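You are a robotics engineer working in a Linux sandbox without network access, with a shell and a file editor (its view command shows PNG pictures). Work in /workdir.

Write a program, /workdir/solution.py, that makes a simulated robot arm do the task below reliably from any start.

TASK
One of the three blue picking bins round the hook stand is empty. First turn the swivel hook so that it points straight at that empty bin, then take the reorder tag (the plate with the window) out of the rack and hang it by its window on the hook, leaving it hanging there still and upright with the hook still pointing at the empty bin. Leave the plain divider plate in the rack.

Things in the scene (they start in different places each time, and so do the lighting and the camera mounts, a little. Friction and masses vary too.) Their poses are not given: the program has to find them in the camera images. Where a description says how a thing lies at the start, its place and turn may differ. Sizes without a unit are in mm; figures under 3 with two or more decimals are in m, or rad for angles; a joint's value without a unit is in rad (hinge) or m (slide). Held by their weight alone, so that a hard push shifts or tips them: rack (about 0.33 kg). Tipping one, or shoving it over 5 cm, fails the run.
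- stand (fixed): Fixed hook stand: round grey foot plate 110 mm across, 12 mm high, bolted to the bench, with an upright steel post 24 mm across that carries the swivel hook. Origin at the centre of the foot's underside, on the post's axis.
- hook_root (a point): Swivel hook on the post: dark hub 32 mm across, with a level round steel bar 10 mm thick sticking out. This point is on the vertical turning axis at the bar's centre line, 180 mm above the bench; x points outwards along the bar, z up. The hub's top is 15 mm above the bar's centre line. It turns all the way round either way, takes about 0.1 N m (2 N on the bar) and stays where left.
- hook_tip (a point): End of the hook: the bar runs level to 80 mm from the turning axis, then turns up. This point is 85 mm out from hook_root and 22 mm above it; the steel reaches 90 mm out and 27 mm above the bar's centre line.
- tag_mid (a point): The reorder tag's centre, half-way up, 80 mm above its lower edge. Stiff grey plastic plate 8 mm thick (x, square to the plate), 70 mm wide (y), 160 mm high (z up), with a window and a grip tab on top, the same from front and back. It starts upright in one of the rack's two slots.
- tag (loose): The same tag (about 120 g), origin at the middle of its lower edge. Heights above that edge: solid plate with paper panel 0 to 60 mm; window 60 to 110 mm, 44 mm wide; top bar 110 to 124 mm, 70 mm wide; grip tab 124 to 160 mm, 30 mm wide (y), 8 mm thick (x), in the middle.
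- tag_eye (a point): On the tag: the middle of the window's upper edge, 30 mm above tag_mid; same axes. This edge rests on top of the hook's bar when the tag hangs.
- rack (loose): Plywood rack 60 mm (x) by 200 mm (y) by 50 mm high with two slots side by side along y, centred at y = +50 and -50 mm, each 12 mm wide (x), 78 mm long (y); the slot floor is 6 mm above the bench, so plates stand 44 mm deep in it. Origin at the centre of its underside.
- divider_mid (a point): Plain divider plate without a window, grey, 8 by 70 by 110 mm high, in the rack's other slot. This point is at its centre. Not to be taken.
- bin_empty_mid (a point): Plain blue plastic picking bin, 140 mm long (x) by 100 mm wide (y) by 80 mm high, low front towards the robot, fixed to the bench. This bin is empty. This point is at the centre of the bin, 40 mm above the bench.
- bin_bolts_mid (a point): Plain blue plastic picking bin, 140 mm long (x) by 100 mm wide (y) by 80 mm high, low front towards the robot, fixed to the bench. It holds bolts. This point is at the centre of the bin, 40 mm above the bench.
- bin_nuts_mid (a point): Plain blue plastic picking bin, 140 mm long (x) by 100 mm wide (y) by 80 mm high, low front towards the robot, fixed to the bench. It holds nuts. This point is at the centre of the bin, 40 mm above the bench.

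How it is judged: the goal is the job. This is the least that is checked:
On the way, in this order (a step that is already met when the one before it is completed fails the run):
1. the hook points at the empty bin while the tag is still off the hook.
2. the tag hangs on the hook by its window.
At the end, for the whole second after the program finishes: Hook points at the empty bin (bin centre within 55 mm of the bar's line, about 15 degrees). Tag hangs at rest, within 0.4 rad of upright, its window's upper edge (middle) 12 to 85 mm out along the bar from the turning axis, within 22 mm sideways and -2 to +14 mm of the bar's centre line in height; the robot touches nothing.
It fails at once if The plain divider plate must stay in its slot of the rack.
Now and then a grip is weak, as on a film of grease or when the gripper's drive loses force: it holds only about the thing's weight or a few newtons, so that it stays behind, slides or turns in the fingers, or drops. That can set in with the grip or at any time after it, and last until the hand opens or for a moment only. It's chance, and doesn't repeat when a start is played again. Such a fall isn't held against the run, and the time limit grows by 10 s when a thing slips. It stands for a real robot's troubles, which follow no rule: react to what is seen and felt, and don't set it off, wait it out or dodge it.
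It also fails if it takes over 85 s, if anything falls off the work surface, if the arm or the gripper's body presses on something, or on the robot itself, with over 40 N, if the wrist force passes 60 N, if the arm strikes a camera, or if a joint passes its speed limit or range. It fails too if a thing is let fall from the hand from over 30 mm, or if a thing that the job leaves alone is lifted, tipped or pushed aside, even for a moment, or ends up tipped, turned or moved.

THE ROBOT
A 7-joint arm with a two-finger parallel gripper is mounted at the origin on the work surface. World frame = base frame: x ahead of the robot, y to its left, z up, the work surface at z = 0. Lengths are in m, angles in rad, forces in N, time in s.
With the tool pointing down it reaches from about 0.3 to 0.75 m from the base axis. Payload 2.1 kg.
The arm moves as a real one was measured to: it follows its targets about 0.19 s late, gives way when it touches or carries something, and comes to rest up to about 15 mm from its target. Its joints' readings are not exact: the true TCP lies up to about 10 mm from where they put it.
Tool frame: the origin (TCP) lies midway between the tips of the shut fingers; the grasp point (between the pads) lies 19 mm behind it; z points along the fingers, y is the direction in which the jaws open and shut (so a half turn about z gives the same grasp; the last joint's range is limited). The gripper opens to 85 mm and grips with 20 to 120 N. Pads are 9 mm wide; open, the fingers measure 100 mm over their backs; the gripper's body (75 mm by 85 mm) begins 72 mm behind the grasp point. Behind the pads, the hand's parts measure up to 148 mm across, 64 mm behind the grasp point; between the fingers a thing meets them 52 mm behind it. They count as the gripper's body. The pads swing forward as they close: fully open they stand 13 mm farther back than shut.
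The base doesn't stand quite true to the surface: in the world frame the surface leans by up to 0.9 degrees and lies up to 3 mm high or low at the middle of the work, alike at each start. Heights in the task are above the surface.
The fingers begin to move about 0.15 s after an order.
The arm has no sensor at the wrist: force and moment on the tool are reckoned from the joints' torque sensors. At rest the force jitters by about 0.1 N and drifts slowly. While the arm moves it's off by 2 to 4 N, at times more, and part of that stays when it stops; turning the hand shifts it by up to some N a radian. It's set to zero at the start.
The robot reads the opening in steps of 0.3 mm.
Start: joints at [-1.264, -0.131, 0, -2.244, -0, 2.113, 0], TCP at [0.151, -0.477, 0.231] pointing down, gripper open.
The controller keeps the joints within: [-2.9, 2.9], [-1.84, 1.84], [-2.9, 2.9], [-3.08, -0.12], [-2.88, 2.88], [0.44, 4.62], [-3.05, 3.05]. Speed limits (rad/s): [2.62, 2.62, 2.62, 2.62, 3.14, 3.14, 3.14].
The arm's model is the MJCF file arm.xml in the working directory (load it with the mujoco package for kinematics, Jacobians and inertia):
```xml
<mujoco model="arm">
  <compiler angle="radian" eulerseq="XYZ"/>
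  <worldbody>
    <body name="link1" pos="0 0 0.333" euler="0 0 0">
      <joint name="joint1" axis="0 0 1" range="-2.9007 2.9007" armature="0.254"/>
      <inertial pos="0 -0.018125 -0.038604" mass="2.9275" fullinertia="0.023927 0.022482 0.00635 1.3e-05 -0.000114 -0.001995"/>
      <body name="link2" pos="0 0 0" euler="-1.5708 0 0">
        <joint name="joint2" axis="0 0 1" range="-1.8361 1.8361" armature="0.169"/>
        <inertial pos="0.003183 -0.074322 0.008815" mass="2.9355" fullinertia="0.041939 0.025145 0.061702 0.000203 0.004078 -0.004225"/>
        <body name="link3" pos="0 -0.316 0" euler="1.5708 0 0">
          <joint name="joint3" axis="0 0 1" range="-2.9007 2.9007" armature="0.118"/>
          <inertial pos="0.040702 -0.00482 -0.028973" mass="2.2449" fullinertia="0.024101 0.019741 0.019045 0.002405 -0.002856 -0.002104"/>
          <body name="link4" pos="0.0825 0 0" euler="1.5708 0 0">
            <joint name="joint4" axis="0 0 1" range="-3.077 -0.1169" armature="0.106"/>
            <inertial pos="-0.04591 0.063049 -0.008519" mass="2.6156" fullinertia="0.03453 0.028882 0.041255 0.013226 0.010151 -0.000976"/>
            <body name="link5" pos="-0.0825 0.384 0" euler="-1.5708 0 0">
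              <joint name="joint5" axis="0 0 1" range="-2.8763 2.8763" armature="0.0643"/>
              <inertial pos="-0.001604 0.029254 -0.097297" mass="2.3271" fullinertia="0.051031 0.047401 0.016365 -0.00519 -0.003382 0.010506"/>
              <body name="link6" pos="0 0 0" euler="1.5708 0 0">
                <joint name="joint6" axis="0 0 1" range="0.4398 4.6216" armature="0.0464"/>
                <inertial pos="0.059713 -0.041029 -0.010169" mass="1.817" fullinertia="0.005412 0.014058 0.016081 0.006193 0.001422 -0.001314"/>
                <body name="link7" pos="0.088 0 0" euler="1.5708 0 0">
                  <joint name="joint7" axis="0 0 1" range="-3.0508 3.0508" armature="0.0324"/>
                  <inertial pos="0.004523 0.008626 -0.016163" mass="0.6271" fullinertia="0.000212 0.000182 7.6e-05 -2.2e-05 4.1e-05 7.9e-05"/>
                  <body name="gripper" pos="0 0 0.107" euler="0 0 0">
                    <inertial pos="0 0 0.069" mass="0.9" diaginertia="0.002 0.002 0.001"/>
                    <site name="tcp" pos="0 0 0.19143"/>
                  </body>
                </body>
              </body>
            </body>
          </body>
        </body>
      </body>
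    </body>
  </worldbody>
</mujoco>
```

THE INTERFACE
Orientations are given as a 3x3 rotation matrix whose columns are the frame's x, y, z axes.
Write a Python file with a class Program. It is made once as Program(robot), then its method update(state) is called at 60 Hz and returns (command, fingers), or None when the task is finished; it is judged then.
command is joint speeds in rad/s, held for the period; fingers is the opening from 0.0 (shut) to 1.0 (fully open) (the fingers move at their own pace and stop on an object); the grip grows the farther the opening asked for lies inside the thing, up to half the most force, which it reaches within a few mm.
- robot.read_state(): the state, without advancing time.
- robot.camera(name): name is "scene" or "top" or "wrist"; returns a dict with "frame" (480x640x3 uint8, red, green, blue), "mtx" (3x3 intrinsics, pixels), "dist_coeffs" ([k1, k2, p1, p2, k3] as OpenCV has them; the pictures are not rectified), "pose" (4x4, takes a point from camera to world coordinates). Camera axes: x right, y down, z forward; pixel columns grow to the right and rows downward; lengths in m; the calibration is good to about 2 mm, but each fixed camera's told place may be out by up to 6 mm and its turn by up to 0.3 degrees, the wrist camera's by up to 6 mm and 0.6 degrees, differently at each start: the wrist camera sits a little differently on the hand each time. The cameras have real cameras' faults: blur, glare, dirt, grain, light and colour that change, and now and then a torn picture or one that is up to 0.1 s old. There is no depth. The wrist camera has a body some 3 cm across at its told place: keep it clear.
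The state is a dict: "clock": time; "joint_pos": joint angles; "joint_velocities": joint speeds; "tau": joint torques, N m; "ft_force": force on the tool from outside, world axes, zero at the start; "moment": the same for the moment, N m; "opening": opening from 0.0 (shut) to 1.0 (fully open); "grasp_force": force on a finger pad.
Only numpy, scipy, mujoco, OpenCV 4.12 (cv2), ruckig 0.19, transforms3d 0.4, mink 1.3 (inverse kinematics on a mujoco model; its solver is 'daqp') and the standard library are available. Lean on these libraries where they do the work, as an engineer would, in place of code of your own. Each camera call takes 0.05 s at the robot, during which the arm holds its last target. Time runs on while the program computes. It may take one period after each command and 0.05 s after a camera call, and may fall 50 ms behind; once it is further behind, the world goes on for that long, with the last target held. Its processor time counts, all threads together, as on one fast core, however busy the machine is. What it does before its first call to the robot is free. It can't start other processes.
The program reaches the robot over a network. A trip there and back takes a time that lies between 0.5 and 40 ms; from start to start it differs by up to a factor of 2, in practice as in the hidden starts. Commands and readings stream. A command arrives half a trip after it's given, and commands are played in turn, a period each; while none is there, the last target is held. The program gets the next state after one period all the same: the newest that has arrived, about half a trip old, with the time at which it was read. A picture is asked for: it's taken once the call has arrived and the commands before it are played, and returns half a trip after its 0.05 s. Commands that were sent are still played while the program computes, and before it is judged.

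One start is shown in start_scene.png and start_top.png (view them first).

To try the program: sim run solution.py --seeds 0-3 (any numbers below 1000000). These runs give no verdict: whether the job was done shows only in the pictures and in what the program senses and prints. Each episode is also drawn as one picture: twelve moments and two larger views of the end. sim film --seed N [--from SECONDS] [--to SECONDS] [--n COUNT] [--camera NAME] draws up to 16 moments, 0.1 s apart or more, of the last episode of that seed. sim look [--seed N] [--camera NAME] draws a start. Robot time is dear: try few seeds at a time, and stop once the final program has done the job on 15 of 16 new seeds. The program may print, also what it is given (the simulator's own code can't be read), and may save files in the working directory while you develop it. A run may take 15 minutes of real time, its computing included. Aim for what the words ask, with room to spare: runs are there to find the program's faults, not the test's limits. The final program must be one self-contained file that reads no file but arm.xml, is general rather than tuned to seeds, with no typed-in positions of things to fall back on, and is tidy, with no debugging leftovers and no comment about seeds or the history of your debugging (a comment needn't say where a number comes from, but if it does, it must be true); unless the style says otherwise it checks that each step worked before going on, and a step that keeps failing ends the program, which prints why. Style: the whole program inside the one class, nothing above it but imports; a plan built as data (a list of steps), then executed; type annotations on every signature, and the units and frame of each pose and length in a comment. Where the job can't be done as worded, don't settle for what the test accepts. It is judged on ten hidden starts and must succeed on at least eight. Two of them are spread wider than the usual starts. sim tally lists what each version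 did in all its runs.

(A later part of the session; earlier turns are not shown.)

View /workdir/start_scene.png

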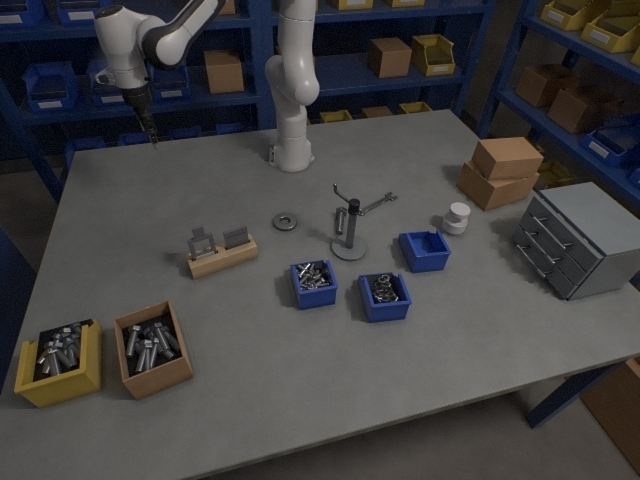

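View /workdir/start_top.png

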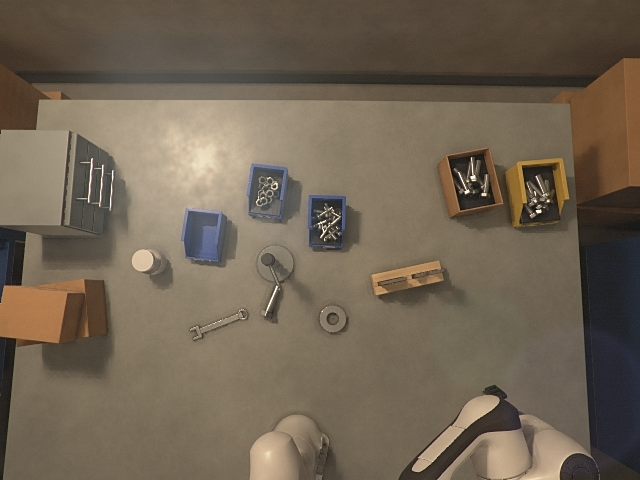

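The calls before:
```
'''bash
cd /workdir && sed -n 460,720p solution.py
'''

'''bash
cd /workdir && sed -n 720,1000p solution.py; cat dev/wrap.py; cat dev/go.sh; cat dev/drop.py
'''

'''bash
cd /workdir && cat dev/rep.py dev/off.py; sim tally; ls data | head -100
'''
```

```text
        best = poses[np.argmax(self.scorer(views, self.stand, poses.mean(0), 0.008)(poses, 1.5))]
        self.hook, score = self.fit(views, self.stand, best, [0.01, 0.01, 0.01, 0, 0, 0], (1,))
        if score < 0.3:
            raise self.Failure("the fixed cameras do not see the hook stand")
        self.hook[2, 3] = self.BAR_HEIGHT
        # Where each fixed camera alone puts hook_root, to tie it to the arm's frame later; m, world frame.
        for name, view in self.first_views.items():
            seen, _ = self.fit([view], self.stand, self.hook, [0.02, 0.02, 0, 0, 0.02, 0.02], (1.5, 0), crowd=20)
            self.seen_stand[name] = seen[:3, 3]

    def fit_hook(self, view: View, reach: float, swing: float, free_height: bool = False) -> np.ndarray:
        """The hook's pose in a wrist view, within reach (m) and swing (rad) of the last one."""
        stand, _ = self.fit([view], self.stand, self.hook, [reach, reach, 0, 0, 0.02, 0.02], (5, 2), crowd=20)
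        turns = stand @ self.frames(np.outer(np.linspace(-swing, swing, 240), [0, 0, 0, 1, 0, 0]))
        scores = np.concatenate([self.scorer([view], self.bar, sector[10], 0.003)(sector, 1.0)
                                 for sector in np.split(turns, 12)])
        span = [0.005, 0.005, 0.008 * free_height, 0.07, 0.02, 0.02]
        hook, score = self.fit([view], self.stand_and_bar, turns[np.argmax(scores)], span, (1.2, 0.6, 0), 0.003, 20)
        if score < 0.4 or scores.max() < 0.15:
            raise self.Failure("the wrist camera does not see the hook")
        return hook

    def measure_hook_and_bin(self, reach: float) -> None:
        """Measures both in one wrist view, so that the camera's errors drop out of the aim."""
        view = self.look("wrist")
        self.hook = self.fit_hook(view, reach, np.pi, free_height=True)
        self.hook_heights.append(self.hook[2, 3])
        self.hook[2, 3] = np.median(self.hook_heights)
        foot = (self.hook @ self.pose(z=-self.BAR_HEIGHT))[:3, 3]  # m, world frame
        guess = self.pose(*foot + [0, 0, self.BAR_HEIGHT]) @ self.bin_from_hook
        found, score = self.fit([view], self.bin_shape, guess, [0.015, 0.015, 0, 0.15, 0, 0], (4, 1.5), 0.006, 25)
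        if score > 0.25:
            self.aim = self.azimuth(self.pose(*-foot) @ found)

    def aim_error(self) -> float:
        """The turn (rad, about world z) that the hook still needs."""
        return self.wrap(self.aim - self.yaw(self.hook))

    def by_hook(self, bearing: float, radius: float, height: float) -> np.ndarray:
        """An upright hand pose at a world bearing (rad), radius and height (m) from hook_root."""
        place = self.hook[:3, 3] + [radius * np.cos(bearing), radius * np.sin(bearing), height]
        return self.pose(*place, self.hand_yaw)

    def eye_pose(self, out: float, up: float, aside: float = 0.0, turn: float = 0.0) -> np.ndarray:
        """An upright tag pose square to the bar; m in the hook frame, turned by an angle (rad)."""
        return self.level(self.hook) @ self.pose(yaw=turn) @ self.pose(out, aside, up)

    def on_bar(self, out: float, up: float, aside: float = 0.0, turn: float = 0.0) -> np.ndarray:
        """The hand pose that puts the held tag at eye_pose."""
        return self.eye_pose(out, up, aside, turn) @ np.linalg.inv(self.hold)

    def thread_height(self) -> float:
        """The eye's height (m, hook frame); after misses that no slip explains, higher and then lower."""
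        return self.THREAD_UP + (0.0, 0.007, -0.007)[self.thread_misses % 3]

    # ------------------------------------------------------------------ the tag

    def upright_grip(self) -> np.ndarray:
        """The hand pose (m, tag frame) that takes the tab by its faces from straight above."""
        return self.pose(z=0.012, yaw=np.pi / 2 * np.sign(np.sin(self.hand_yaw - self.aim)))

    def fit_rack(self, view: View, span: Sequence[float], blurs: Sequence[float]) -> np.ndarray:
        """The rack's pose in a view, by its colour first; span and blurs as for fit."""
        rack, score = self.fit([view.wood_only()], self.rack_silhouette, self.rack, span, blurs, 0.006, 25)
        if score < 0.25:
            raise self.Failure("the rack is not to be seen")
        return self.fit([view], self.rack_shape, rack, [0.0015, 0.0015, span[2], 0.01, 0, 0], (1, 0), 0.006)[0]

    def slots(self, rack: np.ndarray) -> list[np.ndarray]:
        """The poses of a tag standing in either slot."""
        return [rack @ self.pose(y=y, z=self.EYE_ABOVE_RACK) for y in (0.05, -0.05)]

    def find_tag_in_rack(self) -> Motion:
        """Tells the slot with the scene camera, then measures from above; returns whether the tag stands in it."""
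        yaw = self.yaw(self.rack) + np.pi / 2
        yaw += np.pi * (abs(self.wrap(yaw - self.hand_yaw)) > np.pi / 2)
        yaw += np.pi * (abs(self.wrap(yaw - self.azimuth(self.rack))) > 2.6)
        self.grip = self.upright_grip()
        self.rack = self.pose(*self.rack[:3, 3], yaw - self.yaw(self.grip))

        view = self.look("scene")
        rack = self.fit_rack(view, [0.03, 0.03, 0, 0.1, 0, 0], (3, 1))
        scores = [self.fit([view], self.racked_tag, slot, [0.006, 0.005, 0, 0.04, 0.04, 0], (1.5, 0), 0.003)[1]
                  for slot in self.slots(rack)]
        slot = int(np.argmax(scores))
        if scores[slot] < max(0.35 if self.left_at is None else 0.62, scores[1 - slot] + 0.1):
            return False

        above = self.pose(z=0.065) @ self.grip  # m, tag frame
        yield from self.move(self.pose(z=0.045) @ self.slots(rack)[slot] @ above, 0.45)
        yield from self.settle()
        self.rack = self.fit_rack(self.look("wrist"), [0.03, 0.03, 0.003, 0.1, 0, 0], (7, 2))
        yield from self.move(self.slots(self.rack)[slot] @ above, 0.2)
        yield from self.settle()
        view = self.look("wrist")
        self.rack = self.fit_rack(view, [0.006, 0.006, 0.003, 0.03, 0, 0], (2,))
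        tag, score = self.fit([view], self.racked_tag, self.slots(self.rack)[slot], [0.005, 0.004, 0, 0.02, 0.04, 0], (1.5, 0))
        if score < 0.3:
            raise self.Failure("the wrist camera does not see the tag in its slot")
        self.tag, self.divider = self.level(tag), self.slots(self.rack)[1 - slot]
        return True

    def find_fallen_tag(self) -> Motion:
        """Finds the tag by what has changed on the bench, measures it close up and approaches it."""
        yield from self.rise(0.26)
        yield from self.move(self.pose(z=0.03) @ self.home, 0.55)
        yield from self.settle(0.02)
        guesses = self.search_bench()

        # One wrist view slanting at the plate's face from the robot's side, and one from above.
        middle = guesses[0] @ self.pose(z=-0.03)
        across = middle[:2, 0] if abs(middle[2, 0]) < 0.8 else middle[:2, 1]
        yaw = self.azimuth(middle) + self.wrap(2 * (np.arctan2(-across[0], across[1]) - self.azimuth(middle))) / 2
        above = self.pose(*middle[:2, 3], 0.035, yaw)
        side = np.sign(above[:2, 1] @ above[:2, 3])
        views = []
        for hand in (above @ self.pose(roll=0.5 * side) @ self.pose(x=0.02, z=0.27), above @ self.pose(0.02, 0, 0.215)):
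            hand[:2, 3] *= min(1.0, 0.73 / np.linalg.norm(hand[:2, 3]))
            yield from self.move(hand, 0.5)
            yield from self.settle()
            views.append(self.look("wrist"))
        span = [0.012, 0.012, 0.012, 0.15, 0.12, 0.12]
        fits = [self.fit(views, self.tag_shape, guess, span, (blur, 1.5, 0.7), crowd=20)
                for guess, blur in zip([guesses[0], *guesses], (2.5, 5, 4, 4))]
        tag, score = fits[np.argmax([score for _, score in fits])]
        if score < 0.25:
            raise self.Failure("the wrist camera does not see the fallen tag")
        if np.linalg.norm((tag - self.eye_pose(self.HANG_OUT, 0.005))[:3, 3]) < 0.04:
            raise self.TagLost("the tag has caught on the hook")
        self.tag, self.grip = self.choose_grip(tag)
        for hand in self.approach(self.tag @ self.grip):
            yield from self.move(hand, 0.25, 12.0)
        yield from self.settle()

    def search_bench(self) -> list[np.ndarray]:
        """Up to three resting tag poses that explain the new edges in the fixed cameras' pictures, the best first."""
        views = {name: self.look(name) for name in self.first_views}
        x, y = np.mgrid[-0.3:0.3:0.006, -0.3:0.3:0.006]
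        cells = np.dstack([x + self.left_at[0, 3], y + self.left_at[1, 3], np.full_like(x, 0.035)])  # m, world frame
        weights = np.prod([view.sample(view.keep_changes(self.first_views[name]), cells) + 0.005
                           for name, view in views.items()], axis=0).ravel().astype(float) ** 2
        scorers = [(self.scorer([view], self.flat_tag, np.eye(4), 0.009), view.pose[:3, 3]) for view in views.values()]

        def rate(poses: np.ndarray, blur: float) -> np.ndarray:
            # Seen edge-on, the outline fits any line, so a view counts by how much of the face it shows.
            total = np.zeros(len(poses))
            for score, eye in scorers:
                sight = eye - poses[:, :3, 3]
                facing = np.abs(np.sum(sight * poses[:, :3, 0], axis=1)) / np.linalg.norm(sight, axis=1)
                total += (0.25 + np.minimum(facing, 0.6)) * score(poses, blur)
            return total

        def lowest(poses: np.ndarray) -> np.ndarray:
            return poses[:, 2, 3] + (poses[:, 2, :3] @ self.tag_corners.T).min(1)

        # Guesses that lie flat, stand on an edge or lean where things have changed, mostly on the bench itself,
        # and guesses that have toppled within the plane in which the tag fell.
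        count = 48000
        yaws, rolls = self.rng.uniform(-np.pi, np.pi, (2, 3 * count))
        leans = np.r_[np.full(count, np.pi / 2), np.zeros(count), self.rng.uniform(0, np.pi / 2, count)]
        places = self.rng.choice(cells.reshape(-1, 3), 3 * count, p=weights / weights.sum())
        toppled = self.rng.normal(size=(count, 6)) * [0.01, 0.06, 0, 0.05, 0.03, 0.9]
        poses = np.concatenate([self.frames(np.c_[places, yaws, leans, rolls / 1.5]),
                                self.level(self.left_at) @ self.frames(toppled)]) @ self.pose(z=0.03)
        rests = np.r_[self.rng.uniform(-0.15, 0.07, 3 * count), self.rng.uniform(-0.04, 0.07, count)]  # m, world z
        poses[:, 2, 3] += rests.clip(0.002) - lowest(poses)

        scores = np.concatenate([rate(batch, 2.0) for batch in np.split(poses, 120)])
        poses = poses[np.argsort(-scores)[:600]]
        for size, blur, kept in ((1.0, 2.0, 400), (0.8, 1.5, 250), (0.6, 1.0, 150), (0.4, 1.0, 80), (0.25, 0.0, 80)):
            steps = self.rng.normal(size=(len(poses) * 40, 6)) * [0.007, 0.007, 0.007, 0.12, 0.1, 0.1] * size
            steps[::40] = 0
            trials = poses.repeat(40, 0) @ self.frames(steps)
            trials[:, 2, 3] -= lowest(trials).clip(max=0)
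            scores = rate(trials, blur).reshape(-1, 40)
            poses = trials[scores.argmax(1) + 40 * np.arange(len(poses))][np.argsort(-scores.max(1))[:kept]]
        if scores.max() < 0.2:
            raise self.Failure("the fixed cameras do not see the fallen tag")
        guesses = []
        while len(poses) and len(guesses) < 3:
            guesses.append(poses[0])
            ends = poses @ np.array([[0, 0, 0.05, 1], [0, 0, -0.11, 1]]).T  # m, world frame
            poses = poses[np.linalg.norm(ends - ends[0], axis=1).max(1) > 0.02]
        return guesses

    def choose_grip(self, tag: np.ndarray) -> tuple[np.ndarray, np.ndarray]:
        """The tag's pose, one way round or the other, and a hand pose (m, tag frame) to pick and hang it with."""
        obstacles = self.obstacles()
        options = []
        for flipped, yaw, lean, depth in product((tag, tag @ self.HALF_TURN), np.arange(4) * np.pi / 2,
                                                 np.radians(np.arange(-75, 76, 15)), (0.016, 0.008, 0.0)):
            grip = self.pose(z=self.TAB_MIDDLE, yaw=yaw, pitch=lean) @ self.pose(z=-depth)
            pick, hang = flipped @ grip, self.eye_pose(self.HANG_OUT, 0.005) @ grip
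            if self.tilt(pick) > 1.15 or (depth == 0 and not self.grips_edges(grip)):
                continue
            room = min(self.clearance(pick, obstacles), self.clearance(hang, obstacles) + 0.02, 0.015)
            if room > 0:
                cost = self.tilt(pick) ** 2 + lean ** 2 + 0.5 * self.grips_edges(grip) - 40 * depth - 100 * room
                options.append((cost, flipped, grip))
        for index in np.argsort([cost for cost, _, _ in options])[:24]:
            _, flipped, grip = options[index]
            pick, show = flipped @ grip, self.show_pose(np.linalg.inv(grip))
            hang = self.eye_pose(self.HANG_OUT, 0.005) @ grip
            if self.can_follow([*self.approach(pick), pick, self.lifted(pick), self.lifted(show), show, hang]):
                return flipped, grip
        raise self.Failure("the tag lies where the hand cannot take it")

    def obstacles(self) -> np.ndarray:
        """Points along the edges of the things on the bench; m, world frame."""
        top_to_arm = self.pose(*self.hook[:3, 3] - self.seen_stand["top"])
        things = [(self.bin_shape, top_to_arm @ pose) for pose in self.bins]
        things += [(self.stand_and_bar, self.hook), (self.rack_shape, self.rack), (self.divider_shape, self.divider)]
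        eye = np.array([0.3, 0.3, 1.0])  # m, each thing's frame
        return np.vstack([self.outline(shape, eye, 0.008)[0] @ pose[:3, :3].T + pose[:3, 3] for shape, pose in things])

    def clearance(self, hand: np.ndarray, obstacles: np.ndarray) -> float:
        """The room (m) between the hand at a pose and the obstacles (m, world frame); negative in the bench."""
        middles, halves = self.HAND_BOXES.mean(1), np.diff(self.HAND_BOXES, axis=1)[:, 0] / 2
        lowest = hand[2, 3] + middles @ hand[2, :3] - halves @ np.abs(hand[2, :3])
        if lowest[:2].min() < -0.004 or lowest[2:].min() < 0.008:
            return -1.0
        points = (obstacles - hand[:3, 3]) @ hand[:3, :3]
        return (np.abs(points[:, None] - middles) - halves).max(2).min()

    def approach(self, hand: np.ndarray) -> list[np.ndarray]:
        """Hand poses that lead down to 60 mm short of a grip."""
        near = hand @ self.pose(z=0.06)
        return [self.pose(z=max(0.0, 0.26 - near[2, 3])) @ near, near]

    def lifted(self, hand: np.ndarray) -> np.ndarray:
        """The hand pose raised above the hook, and moved to at least 130 mm from the post."""
        away = (hand - self.hook)[:2, 3]
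        shift = away * max(0.0, 0.13 / np.linalg.norm(away) - 1)
        return self.pose(*shift, self.OVER_HOOK - hand[2, 3]) @ hand

    def show_pose(self, hold: np.ndarray) -> np.ndarray:
        """The hand pose in front of the hook at which the scene camera sees the held tag's face."""
        tag = self.eye_pose(0.13, 0.07)
        askew = self.wrap(self.yaw(tag) - self.azimuth(self.pose(*-tag[:3, 3]) @ self.first_views["scene"].pose))
        turn = 0.0 if self.grips_edges(np.linalg.inv(hold)) else np.clip(askew, -0.8, 0.8) - askew
        return tag @ self.pose(yaw=turn) @ np.linalg.inv(hold)

    def measure_hold(self, wrist: View) -> None:
        """Updates the hold if the tag has slid or turned between the pads."""
        tab = self.pose(z=self.TAB_MIDDLE)  # m, tag frame
        expected = self.hand() @ self.hold
        if self.grips_edges(np.linalg.inv(self.hold)):
            # Held by the tab's edges, the tag faces the wrist camera and can swing about the jaws' axis.
            swings = expected @ tab @ self.frames(np.outer(np.linspace(-0.8, 0.8, 41), [0, 0, 0, 0, 1, 0]))
            swings = swings @ np.linalg.inv(tab)
            guess = swings[np.argmax(self.scorer([wrist], self.tag_shape, expected, 0.004)(swings, 4.0))]
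            tag, score = self.fit([wrist], self.tag_shape, guess, [0.008, 0.003, 0.012, 0.04, 0.15, 0.04], (4, 1.5, 0), crowd=25)
            if score > 0.35:
                self.hold = np.linalg.inv(self.hand()) @ tag
            return
        tag, score = self.fit([self.look("scene")], self.tag_shape, expected @ self.pose(z=-0.014),
                              [0, 0.018, 0.022, 0, 0, 0.35], (1.5, 0), 0.002, 70)
        slip = np.linalg.inv(expected @ tab) @ tag @ tab  # m, the frame of the tab's expected middle
        # What lies within the scene camera's error is not taken for a slip.
        slide = slip[2, 3] - np.clip(slip[2, 3], -0.002, 0.005)
        roll = np.arctan2(slip[2, 1], slip[2, 2]) * (abs(slip[2, 1]) > 0.04)
```

```text
        roll = np.arctan2(slip[2, 1], slip[2, 2]) * (abs(slip[2, 1]) > 0.04)
        if score > 0.4:
            self.hold = self.hold @ tab @ self.pose(z=slide, roll=roll) @ np.linalg.inv(tab)
            if abs(slide) > 0.003 or roll:
                print(f"{self.state['clock']:.1f} s: the tag has slid {-1000 * slide:.0f} mm and turned {np.degrees(roll):.0f} degrees.")
                self.thread_misses = 0

    @staticmethod
    def grips_edges(grip: np.ndarray) -> bool:
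        """Whether a hand pose (tag frame) takes the tab by its edges rather than by its faces."""
        return abs(grip[1, 1]) > 0.7

    # ------------------------------------------------------------------ motion

    def start_servo(self) -> None:
        self.target = np.array(self.state["joint_pos"])  # rad, the sum of the speeds sent so far
        self.reference.update(self.target)
        self.elbow_task.set_target(self.target)
        self.references = deque([self.target] * self.LAG_PERIODS, self.LAG_PERIODS + 1)
        self.trim = np.zeros(7)  # rad, the summed joint error
        self.drag = np.zeros(7)  # -1 to 1, the way each joint last moved
        self.goal = self.hand()  # the hand pose wanted now; m, world frame
        self.home = self.hand()  # a hand pose clear of the fixed cameras' sight; m, world frame

    def hand(self) -> np.ndarray:
        """The hand's pose by the joint readings."""
        self.scratch.update(np.array(self.state["joint_pos"]))
        return self.scratch.get_transform_frame_to_world("tcp", "site").as_matrix() @ self.FLIP

    def force(self) -> np.ndarray:
        """The force on the hand without its spikes; N, world axes."""
        return np.median(self.forces, axis=0)

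    def step_towards(self, joints: mink.Configuration, hand: np.ndarray, limit: float) -> np.ndarray:
        """Moves the joints towards a hand pose by at most a limit (rad); returns the step."""
        self.reach_task.set_target(mink.SE3.from_matrix(hand @ self.FLIP))
        step = mink.solve_ik(joints, [self.reach_task, self.elbow_task], 1.0, "daqp", 1e-6, limits=self.limits)
        step /= max(1.0, np.abs(step).max() / limit)
        joints.integrate_inplace(step, 1.0)
        return step

    def can_follow(self, poses: list[np.ndarray]) -> bool:
        """Whether the joints can take the hand from the goal along straight lines through the poses."""
        self.scratch.update(self.reference.q)
        for start, end in zip([self.goal] + poses, poses):
            line = self.line(start, end)
            for share in np.linspace(0, 1, 3 + int(self.extent(start, end, 0.25) / 0.012)):
                self.step_towards(self.scratch, line(share), 0.09)
                if np.linalg.norm(self.reach_task.compute_error(self.scratch) * [1, 1, 1, 0.2, 0.2, 0.2]) > 0.005:
                    return False
        return True

    def servo(self) -> np.ndarray:
        """Joint speeds (rad/s) for one period towards the goal, making up for the joints' friction."""
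        if self.hold is not None and self.state["opening"] < self.held_opening - 0.018:
            self.left_at, self.hold = self.hand() @ self.hold, None
            raise self.TagLost("the tag has left the fingers")
        step = self.step_towards(self.reference, self.goal, 1.8 * self.PERIOD)
        self.references.append(self.reference.q)
        error = self.references[0] - self.state["joint_pos"]
        if np.abs(self.references[-1] - self.references[0]).max() < 0.03:
            self.trim = np.clip(self.trim + self.PERIOD * np.clip(error, -0.012, 0.012), -0.02, 0.02)
        self.drag = np.clip(self.drag + step / 0.0012, -1, 1)
        lead = 0.055 * step / self.PERIOD + self.STICTION * self.drag
        wanted = self.reference.q + lead + np.clip(error, -0.04, 0.04) + self.trim
        speeds = np.clip((wanted - self.target) / self.PERIOD, -2.1, 2.1)
        self.target = self.target + speeds * self.PERIOD
        return speeds

    def pause(self, seconds: float) -> Motion:
        for _ in range(round(seconds / self.PERIOD)):
            yield self.servo()

    def settle(self, tolerance: float = 0.004) -> Motion:
        """Waits, up to 1.3 s, until the hand rests within a tolerance (m) of the goal."""
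        recent = deque(maxlen=9)  # m, world frame
        for _ in range(80):
            yield self.servo()
            recent.append(self.hand()[:3, 3])
            still = len(recent) == recent.maxlen and np.linalg.norm(recent[-1] - recent[0]) < 0.0007
            if still and np.linalg.norm(recent[-1] - self.goal[:3, 3]) < tolerance:
                return

    def follow(self, path: Callable[[float], np.ndarray], length: float, speed: float, acceleration: float,
               force_limit: float) -> Motion:
        """Runs along a path of hand poses of a length (m), and stops if the force changes by the limit (N)."""
        length = max(length, 1e-4)
        profile = ruckig.InputParameter(1)
        profile.current_position, profile.target_position = [0.0], [length]
        profile.max_velocity, profile.max_acceleration, profile.max_jerk = [speed], [acceleration], [8 * acceleration]
        timing = ruckig.Trajectory(1)
        ruckig.Ruckig(1).calculate(profile, timing)
        rest = self.force()
        for time in np.arange(self.PERIOD, timing.duration + self.PERIOD, self.PERIOD):
            if np.linalg.norm(self.force() - rest) > force_limit:
                self.goal = self.hand()
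                yield from self.pause(0.3)
                raise self.Blocked("the hand ran into something")
            self.goal = path(np.clip(timing.at_time(min(time, timing.duration))[0][0] / length, 0, 1))
            yield self.servo()

    def move(self, hand: np.ndarray, speed: float, force_limit: float = 20.0) -> Motion:
        """Moves straight to a hand pose at a speed (m/s)."""
        length = self.extent(self.goal, hand, speed)
        yield from self.follow(self.line(self.goal, hand), length, speed, min(0.9, 4 * speed), force_limit)

    def rise(self, height: float, speed: float = 0.2, force_limit: float = 20.0) -> Motion:
        """Moves straight up if the TCP is below a height (m, world z)."""
        if self.goal[2, 3] < height:
            yield from self.move(self.pose(z=height - self.goal[2, 3]) @ self.goal, speed, force_limit)

    def open_and_rise(self, height: float = 0.225) -> Motion:
        """Frees the fingers, rises to a height (m, world z) and only there opens them wide."""
        self.hold = None
        if self.state["opening"] < 0.9 and self.goal[2, 3] < height:
            self.fingers = min(1.0, self.state["opening"] + 0.2)
            yield from self.pause(0.3)
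        if self.tilt(self.goal) > 0.2:
            yield from self.move(self.goal @ self.pose(z=0.05), 0.15)
        yield from self.rise(height)
        self.fingers = 1.0

    def lower_to_touch(self, depth: float) -> Motion:
        """Creeps down by at most a depth (m) and stops where something bears the hand."""
        rest, step = self.force()[2], 0.02 * self.PERIOD
        for _ in range(round(depth / step)):
            self.goal = self.pose(z=-step) @ self.goal
            yield self.servo()
            if self.force()[2] - rest > 2.5:
                self.goal[2, 3] = self.hand()[2, 3]
                return

    # ------------------------------------------------------------------ geometry

    @staticmethod
    def frames(coordinates: np.ndarray) -> np.ndarray:
        """Poses from rows of x, y, z (m) and yaw, pitch, roll (rad)."""
        poses = np.zeros(coordinates.shape[:-1] + (4, 4))
        poses[..., :3, :3] = Rotation.from_euler("ZYX", coordinates[..., 3:]).as_matrix()
        poses[..., :3, 3] = coordinates[..., :3]
        poses[..., 3, 3] = 1
        return poses

    def pose(self, x: float = 0, y: float = 0, z: float = 0, yaw: float = 0, pitch: float = 0,
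             roll: float = 0) -> np.ndarray:
        """One pose; m and rad, in whatever frame it is applied to."""
        return self.frames(np.array([x, y, z, yaw, pitch, roll], float))

    @staticmethod
    def wrap(angle: float) -> float:
        return (angle + np.pi) % (2 * np.pi) - np.pi

    @staticmethod
    def yaw(pose: np.ndarray) -> float:
        """The pose's twist about z, with its tilt taken out."""
        return np.arctan2(pose[1, 0] - pose[0, 1], pose[0, 0] + pose[1, 1])

    @staticmethod
    def tilt(pose: np.ndarray) -> float:
        """The angle between the pose's z axis and the vertical."""
        return np.arccos(np.clip(pose[2, 2], -1, 1))

    @staticmethod
    def azimuth(pose: np.ndarray) -> float:
        """The bearing of the pose's place from its frame's origin."""
        return np.arctan2(pose[1, 3], pose[0, 3])

    def level(self, pose: np.ndarray) -> np.ndarray:
        return self.pose(*pose[:3, 3], self.yaw(pose))

    def coordinates(self, hand: np.ndarray) -> np.ndarray:
        """Place (m, world frame), tilt vector and yaw (rad), the yaw unwrapped to suit the last joint's range."""
        tilt = Rotation.from_matrix(hand[:3, :3] @ self.level(hand)[:3, :3].T).as_rotvec()
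        return np.r_[hand[:3, 3], tilt[:2], self.azimuth(hand) + self.wrap(self.yaw(hand) - self.azimuth(hand))]

    def line(self, start: np.ndarray, end: np.ndarray) -> Callable[[float], np.ndarray]:
        """The straight path between two hand poses, as a function of the share travelled."""
        first, last = self.coordinates(start), self.coordinates(end)

        def path(share: float) -> np.ndarray:
            x, y, z, tilt_x, tilt_y, yaw = first + share * (last - first)
            pose = self.pose(x, y, z, yaw)
            pose[:3, :3] = Rotation.from_rotvec([tilt_x, tilt_y, 0]).as_matrix() @ pose[:3, :3]
            return pose

        return path

    def extent(self, start: np.ndarray, end: np.ndarray, speed: float) -> float:
        """A line's length (m), stretched so that at a speed (m/s) the hand does not turn too fast."""
        change = self.coordinates(end) - self.coordinates(start)
        turn = max(abs(change[5]) / 1.2, np.linalg.norm(change[3:5]) / 0.7)  # s
        return max(np.linalg.norm(change[:3]), turn * min(speed, 0.35))

    # ------------------------------------------------------------------ shapes

    def prism(self, ring: Any, start: Sequence[float], end: Sequence[float], across: Sequence[float],
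              smooth: bool = False, caps: tuple[bool, bool] = (True, True)) -> Prism:
        """Sweeps an anticlockwise ring, its first coordinate along `across`, from start to end (m)."""
        axis = np.subtract(end, start)
        corners = np.array(ring) @ np.array([across, np.cross(axis / np.linalg.norm(axis), across)])
        return self.Prism(corners + start, corners + end, smooth, caps)

    def plate(self, bottom: float, half_thickness: float = 0.004) -> Shape:
        """The tag from a height (m, tag frame) upwards."""
        half = [(0.035, bottom), (0.035, 0.014), (0.015, 0.014), (0.015, 0.05)]
        rim = half + [(-y, z) for y, z in reversed(half)]
        window = [(0.022, -0.05), (-0.022, -0.05), (-0.022, 0), (0.022, 0)]
        paper = [(0.028, -0.088), (0.028, -0.055), (-0.028, -0.055), (-0.028, -0.088)]
        rings = (rim, window, paper) if bottom < -0.088 else (rim, window)
        blocks = [(-0.035, 0.035, bottom, -0.05), (-0.035, -0.022, bottom, 0.014), (0.022, 0.035, bottom, 0.014),
                  (-0.035, 0.035, 0, 0.014), (-0.015, 0.015, 0, 0.05)]
        return self.Shape([self.prism(ring, (-half_thickness, 0, 0), (half_thickness, 0, 0), (0, 1, 0)) for ring in rings],
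                          [((-half_thickness, y0, z0), (half_thickness, y1, z1)) for y0, y1, z0, z1 in blocks])

    def build_shapes(self) -> None:
        """The outlines of the things; m, each in its own frame."""
        angles = np.linspace(0, 2 * np.pi, 32, endpoint=False)
        circle, square = np.c_[np.cos(angles), np.sin(angles)], np.array([(1, 1), (-1, 1), (-1, -1), (1, -1)])
        x, y = (1, 0, 0), (0, 1, 0)
        no_rim, lower_rim, upper_rim = (False, False), (True, False), (False, True)

        # The foot's and the hub's rims are chamfered, so they show a little inside their full radius.
        hub = [((-0.013, -0.013, -0.03), (0.013, 0.013, 0.014))]
        self.stand = self.Shape([
            self.prism(0.0542 * circle, (0, 0, -0.18), (0, 0, -0.168), x, True, upper_rim),
            self.prism(0.012 * circle, (0, 0, -0.168), (0, 0, -0.035), x, True, lower_rim),
            self.prism(0.0157 * circle, (0, 0, -0.015), (0, 0, 0.015), x, True, upper_rim)], hub)
        self.bar = self.Shape([
            self.prism(0.005 * circle, (0.018, 0, 0), (0.08, 0, 0), y, True, no_rim),
            self.prism(0.005 * circle, (0.08, 0, 0), (0.085, 0, 0.022), y, True, no_rim),
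            self.prism(0.005 * circle, (0.085, 0, 0.0219), (0.085, 0, 0.022), x, True, upper_rim)], hub)
        self.stand_and_bar = self.Shape(self.stand.prisms + self.bar.prisms, hub)

        side = [(-0.07, 0), (0.07, 0), (0.07, 0.08), (-0.02, 0.08), (-0.07, 0.04)]
        self.bin_shape = self.Shape([self.prism(side, (0, 0.05, 0), (0, -0.05, 0), x)],
                                    [((-0.022, -0.048, 0.078), (-0.018, 0.048, 0.082))])  # hides the edge across the open top
        self.rack_shape = self.Shape([self.prism(square * (0.03, 0.1), (0, 0, -0.05), (0, 0, 0), x)])
        self.rack_silhouette = self.Shape([self.prism(square * (0.03, 0.025), (0, -0.1, -0.025), (0, 0.1, -0.025), x, True)])
        self.divider_shape = self.Shape([self.prism(square * (0.004, 0.035), (0, 0, -0.066), (0, 0, 0), x)])
        self.pads = self.Shape([self.prism(square * (0.004, 0.0005), (0, jaw, 0.016), (0, jaw, 0.056), x, True)
                                for jaw in (0.043, -0.043)])

        self.tag_shape, self.racked_tag = self.plate(-0.11), self.plate(-self.EYE_ABOVE_RACK)
        self.tag_corners = self.tag_shape.prisms[0].start * (0, 1, 1)
        # The tag's outline without its thickness, which is the same from every side.
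        self.flat_tag = self.Shape([prism._replace(caps=upper_rim) for prism in self.plate(-0.11, 1e-5).prisms])

    # ------------------------------------------------------------------ vision

    def look(self, camera: str) -> View:
        """The median of three pictures, with the camera's pose corrected as far as is known."""
        shots = [self.robot.camera(camera) for _ in range(3)]
        pose = np.array(shots[1]["pose"])
        if camera == "wrist":
            pose = pose @ self.mount
        elif camera in self.seen_stand:
            pose[:3, 3] += self.hook[:3, 3] - self.seen_stand[camera]
        return self.View(shots, pose)

    @staticmethod
    def outline(shape: Shape, eye: np.ndarray, spacing: float) -> tuple[np.ndarray, np.ndarray]:
        """Points along the edges that show from an eye, and the edges' directions; m, the shape's frame."""
        lines = []
        for start, end, smooth, caps in shape.prisms:
            axis = end[0] - start[0]
            facing = np.sum((eye - start) * np.cross(np.roll(start, -1, 0) - start, axis), axis=1) > 0
            before = np.roll(facing, 1)
            lines.append(np.stack([start, end], 1)[facing != before if smooth else facing | before])
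            for ring, outwards, drawn in ((start, -axis, caps[0]), (end, axis, caps[1])):
                if drawn:
                    lines.append(np.stack([ring, np.roll(ring, -1, 0)], 1)[facing | ((eye - ring[0]) @ outwards > 0)])
        tails, heads = np.concatenate(lines).transpose(1, 0, 2)
        lengths = np.linalg.norm(heads - tails, axis=1)
        ends = np.r_[0, np.cumsum(lengths)]
        stations = np.arange(spacing / 2, ends[-1], spacing)
        which = np.searchsorted(ends, stations) - 1
        directions = ((heads - tails) / lengths[:, None])[which]
        points = tails[which] + directions * (stations - ends[which])[:, None]
        seen = np.ones(len(points), bool)
        for low, high in shape.solids:
            walls = np.array([np.add(low, 1e-4), np.subtract(high, 1e-4)])

import pickle, sys, traceback
Base=Program
def six(T): return np.r_[T[:3,3]*1000,Rotation.from_matrix(T[:3,:3]).as_euler('ZYX',True)].round(1).tolist()
class Program(Base):
    def __init__(s,robot):
        super().__init__(robot); s.L=[]; s.S=[]; s.F=[]; s.notes=[]; s.saved=False
    def where(s):
        g=s.run;n=[]
        while g is not None and hasattr(g,'gi_code'): n.append(g.gi_code.co_name); g=g.gi_yieldfrom
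        return '/'.join(n[1:])
    def look(s,camera):
        r=s.robot; shots=[]
        class R:
            def camera(_,n): shots.append(r.camera(n)); return shots[-1]
        s.robot=R(); v=super().look(camera); s.robot=r; v.id=len(s.S)
        a,b,c=(x['frame'] for x in shots); shots=[dict(shots[0],frame=np.maximum(np.minimum(a,b),np.minimum(np.maximum(a,b),c)))]*3
        s.S.append(dict(t=s.state['clock'],cam=camera,shots=shots,pose=v.pose,hand=s.hand(),by=sys._getframe(1).f_code.co_name,hold=getattr(s,'hold',None),hook=getattr(s,'hook',None),rack=getattr(s,'rack',None)))
        return v
    def fit(s,views,shape,guess,*a,**k):
        T,sc=super().fit(views,shape,guess,*a,**k)
        name=[n for n,v in vars(s).items() if v is shape]
        s.F.append(dict(t=s.state['clock'],ids=[getattr(v,'id',-1) for v in views],poses=[v.pose for v in views],shape=name[0] if name else '?',guess=guess,T=T,score=sc,by=sys._getframe(1).f_code.co_name)); return T,sc
    def save(s):
        name='data/r_%06d.pkl'%(int(abs([x for x in s.S if x['cam']=='top'][0]['pose'][0,3])*1e8)%1000000)
        pickle.dump(dict(L=s.L,S=s.S[:25],F=s.F,bin=getattr(s,'empty_bin',None)),open(name,'wb')); pickle.dump(s.S[25:55],open(name+'2','wb')); print(name)
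    def update(s,st):
        try: r=super().update(st)
        except Exception: traceback.print_exc(file=sys.stdout); r=None
        if s.hold is not None and st['grasp_force']<45 and not getattr(s,'weak',0): print('  WEAK at %.2f'%st['clock'],s.where(),round(st['grasp_force'],1))
        s.weak=s.hold is not None and st['grasp_force']<45
        s.L.append(dict(st=st,goal=s.goal,target=s.target,f=s.fingers,w=s.where()))
        if r is None or st['clock']>83 and not s.saved: s.saved=True; s.save()
        return r
    def lower_to_touch(s,d):
        yield from super().lower_to_touch(d)
        if s.hold is not None: print('  touch',six(np.linalg.inv(s.level(s.hook))@s.hand()@s.hold))
    def choose_grip(s,tag):
        print('  fallen',six(tag)); r=super().choose_grip(tag); print('  grip',six(r[1]),'tilt',round(np.degrees(s.tilt(r[0]@r[1])))); return r
    def check(s):
        try: yield from super().check()
        finally:
            f=s.F[-1]; print('  hang',six(np.linalg.inv(s.level(s.hook))@f['T']),round(f['score'],2))
    def measure_hold(s,w):
        e=s.hand()@s.hold; super().measure_hold(w); f=s.F[-1]; print('  hold',six(np.linalg.inv(e)@f['T']),round(f['score'],2))
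cd /workdir; cat solution.py dev/wrap.py $2 > dev/logged.py; sim run dev/logged.py --seeds $1
Logged=Program
class Program(Logged):
    t0=None; dropped=False
    def update(s,st):
        r=super().update(st)
        if r is None: return r
        if s.t0 is None and s.where().startswith('lift_tag'):
            s.t0=st['clock']; s.delay=np.random.default_rng().uniform(1.0,7.0)
        if s.t0 and not s.dropped and st['clock']>s.t0+s.delay:
            if st['clock']<s.t0+s.delay+.45: return r[0],.108
            s.dropped=True; print('dropped after',round(s.delay,2),s.where())
        return r
```

```text
import sys; sys.path.insert(0,'dev'); sys.path.insert(0,'.')
import pickle,numpy as np,cv2
cv2.setNumThreads(0)
from solution import Program
from k import fk
from scipy.spatial.transform import Rotation
P=Program(None)
def six(T): return np.r_[T[:3,3]*1000,Rotation.from_matrix(T[:3,:3]).as_euler('ZYX',True)].round(1).tolist()
def load(n):
    import os
    D=pickle.load(open(f'data/r_{n}.pkl','rb'))
    if os.path.exists(f'data/r_{n}.pkl2'): D['S']+=pickle.load(open(f'data/r_{n}.pkl2','rb'))
    return D
def view(D,i): return P.View(D['S'][i]['shots'],D['S'][i]['pose'])
def img(v,k=1):
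    im=(np.exp(v.log)-20);im=(im*130/np.median(im)).clip(0,255).astype(np.uint8);return cv2.resize(im,None,fx=k,fy=k,interpolation=cv2.INTER_CUBIC)
def draw(v,shape,T,im,k=1,col=(255,0,0),sp=.004):
    p,_=P.outline(shape,(np.linalg.inv(T)@v.pose)[:3,3],sp)
    for q in v.project(p@T[:3,:3].T+T[:3,3]): cv2.circle(im,(int((q[0]+.5)*k),int((q[1]+.5)*k)),1,col,-1)
def tile(ims,n,f='m1.png'):
    while len(ims)%n: ims.append(ims[0]*0)
    cv2.imwrite(f,np.vstack([np.hstack(ims[i:i+n]) for i in range(0,len(ims),n)])[...,::-1])
def fits(D):
    for f in D['F']: print('%.1f'%f['t'],f['by'],f['shape'],f['ids'],six(f['T']),'%.2f'%f['score'])
def trace(D,a,b,n=6):
    for l in D['L'][::n]:
        s=l['st']
        if a<=s['clock']<=b: print('%.2f'%s['clock'],l['w'],(l['goal'][:3,3]*1000).round(0),((fk(s['joint_pos'])-l['goal'])[:3,3]*1000).round(1),s['ft_force'].round(1),s['moment'].round(2),'%.2f %.3f %.1f'%(l['f'],s['opening'],s['grasp_force']))
def phases(D):
    w=None
    for i,l in enumerate(D['L']):
        if l['w']!=w:
            w=l['w'];s=l['st'];print('%.2f'%s['clock'],w,((fk(s['joint_pos'])-l['goal'])[:3,3]*1000).round(1),s['ft_force'].round(1))
def pics(D,ids=None,n=4):
    ims=[]
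    for i in ids or range(len(D['S'])):
        v=view(D,i);im=img(v)
        for f in D['F']:
            if i in f['ids'] and hasattr(P,f['shape']): v.pose=f['poses'][f['ids'].index(i)];draw(v,getattr(P,f['shape']),f['T'],im,sp=.006)
        if D['S'][i]['cam']=='scene': im=cv2.resize(im[60:330,150:510],(640,480))
        cv2.putText(im,'%d %.1f %s'%(i,D['S'][i]['t'],D['S'][i]['by']),(5,20),0,.7,(255,255,0),2);ims.append(cv2.resize(im,(480,360),interpolation=cv2.INTER_AREA))
    tile(ims,n)
if __name__=='__main__':
    D=load(sys.argv[1]);fits(D);phases(D);pics(D)
import sys,os,time; sys.path.insert(0,'dev')
from rep import *
def replay(D):
    Q=Program(None);Q.state=D['L'][0]['st'];Q.forces.append(np.zeros(3));Q.start_servo();Q.queue=[0,1,2]
    class R:
        n=0
        def camera(s,name):
            S=D['S'][Q.queue[0]];assert S['cam']==name;s.n+=1
            if s.n%3==0: Q.queue.pop(0)
            return S['shots'][0]
    Q.robot=R();list(Q.survey());return Q
if __name__=='__main__':
  ims=[]
  for n in ('780814','498884','460580'):
    D=load(n);Q=replay(D);N=len(D['S']);a0=Q.aim
    Q.queue=[3];Q.measure_hook_and_bin(.03);a1=Q.aim;Q.queue=[4];Q.measure_hook_and_bin(.008);print('aim',np.degrees([a0,a1,Q.aim]),six(Q.hook))
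    v=view(D,4);im=img(v);foot=(Q.hook@Q.pose(z=-.18))[:3,3];T,s=Q.fit([v],Q.bin_shape,Q.pose(*foot+[0,0,.18])@Q.bin_from_hook,[0.015, 0.015, 0, 0.15, 0, 0], (4, 1.5), 0.006, 25);draw(v,Q.bin_shape,T,im);draw(v,Q.stand_and_bar,Q.hook,im);ims.append(im);print('bin',s)
    st=[l['st'] for l in D['L'] if l['w'][:4] in ('line','thre','carr')][-1];Q.left_at=fk(st['joint_pos'])@Q.FLIP@Q.pose(yaw=np.pi/2)
    for k in range(3):
        Q.queue=[N-2,N-1];t=time.process_time();G=Q.search_bench();T=G[0];print([six(g) for g in G],round(time.process_time()-t,2))
    V=[view(D,N-4),view(D,N-3)];T2,s=Q.fit(V,Q.tag_shape,T,[0.012, 0.012, 0.012, 0.15, 0.12, 0.12], (5, 1.5, 0.7), crowd=25);print(six(T2),s)
    v=view(D,N-1);im=img(v,2);draw(v,Q.tag_shape,T,im,2);ims.append(im[200:680,300:940])
    im=img(V[1]);draw(V[1],Q.tag_shape,T2,im);ims.append(im)
    Q.rack=D['S'][-1]['rack'];Q.divider=Q.rack@Q.pose(y=.05*(-1 if n=='460580' else 1),z=.066)
    Q.reference.update(np.array([l for l in D['L'] if l['st']['clock']<=D['S'][N-3]['t']][-1]['st']['joint_pos']));Q.goal=D['S'][N-3]['hand'];t=time.process_time()
    try: tg,g=Q.choose_grip(T);print('grip',six(g),six(tg@g),np.degrees(Q.tilt(tg@g)),time.process_time()-t)
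    except Q.Failure as e: print(e)
  tile(ims,3)
version 1, dev/grab.py: 2 runs, on seeds 0-1; peak wrist force 0 N, highest fall 0 mm, largest shift of a thing to be left alone 0 mm
version 2, dev/grab.py: 10 runs, on seeds 2-11; peak wrist force 0 N, highest fall 0 mm, largest shift of a thing to be left alone 0 mm
version 3, dev/explore.py: 2 runs, on seeds 0-1; peak wrist force 2 N, highest fall 0 mm, largest shift of a thing to be left alone 0 mm
version 4, dev/logged.py: 2 runs, on seeds 0-1; peak wrist force 5 N, highest fall 1 mm, largest shift of a thing to be left alone 28 mm
version 5, dev/logged.py: 1 runs, on seeds 1; peak wrist force 8 N, highest fall 1 mm, largest shift of a thing to be left alone 28 mm
version 6, dev/logged.py: 4 runs, on seeds 2-5; peak wrist force 11 N, highest fall 0 mm, largest shift of a thing to be left alone 2 mm
version 7, dev/logged.py: 6 runs, on seeds 4-9; peak wrist force 15 N, highest fall 93 mm, largest shift of a thing to be left alone 2 mm
version 8, dev/logged.py: 4 runs, on seeds 9-12; peak wrist force 40 N, highest fall 28 mm, largest shift of a thing to be left alone 0 mm
version 9, dev/logged.py: 2 runs, on seeds 9-10; peak wrist force 5 N, highest fall 0 mm, largest shift of a thing to be left alone 1 mm
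version 10, dev/logged.py: 4 runs, on seeds 13-16; peak wrist force 22 N, highest fall 101 mm, largest shift of a thing to be left alone 1 mm
version 11, dev/logged.py: 10 runs, on seeds 17-26; peak wrist force 5 N, highest fall 2 mm, largest shift of a thing to be left alone 2 mm
The program as it stands hasn't run.
e_528266.pkl
e_791180.pkl
g0_1451.pkl
g1_1450.pkl
g_241014.pkl
g_460580.pkl
g_478318.pkl
g_494044.pkl
g_498884.pkl
g_780814.pkl
g_830746.pkl
g_898911.pkl
g_937535.pkl
g_983792.pkl
r_032527.pkl
r_032527.pkl2
r_074064.pkl
r_074064.pkl2
r_147751.pkl
r_147751.pkl2
r_224075.pkl
r_224075.pkl2
r_226848.pkl
r_226848.pkl2
r_241014.pkl
r_449850.pkl
r_449850.pkl2
r_460580.pkl
r_460580.pkl2
r_478318.pkl
r_478318.pkl2
r_494044.pkl
r_494044.pkl2
r_498884.pkl
r_498884.pkl2
r_536425.pkl
r_536425.pkl2
r_551410.pkl
r_551410.pkl2
r_586054.pkl
r_586054.pkl2
r_745598.pkl
r_745598.pkl2
r_780814.pkl
r_780814.pkl2
r_791180.pkl
r_830746.pkl
r_830746.pkl2
r_858568.pkl
r_858568.pkl2
r_883452.pkl
r_883452.pkl2
r_898911.pkl
r_898911.pkl2
r_904984.pkl
r_904984.pkl2
r_937535.pkl
r_968651.pkl
r_968651.pkl2
r_983792.pkl
r_983792.pkl2
r_988151.pkl
r_988151.pkl2
```

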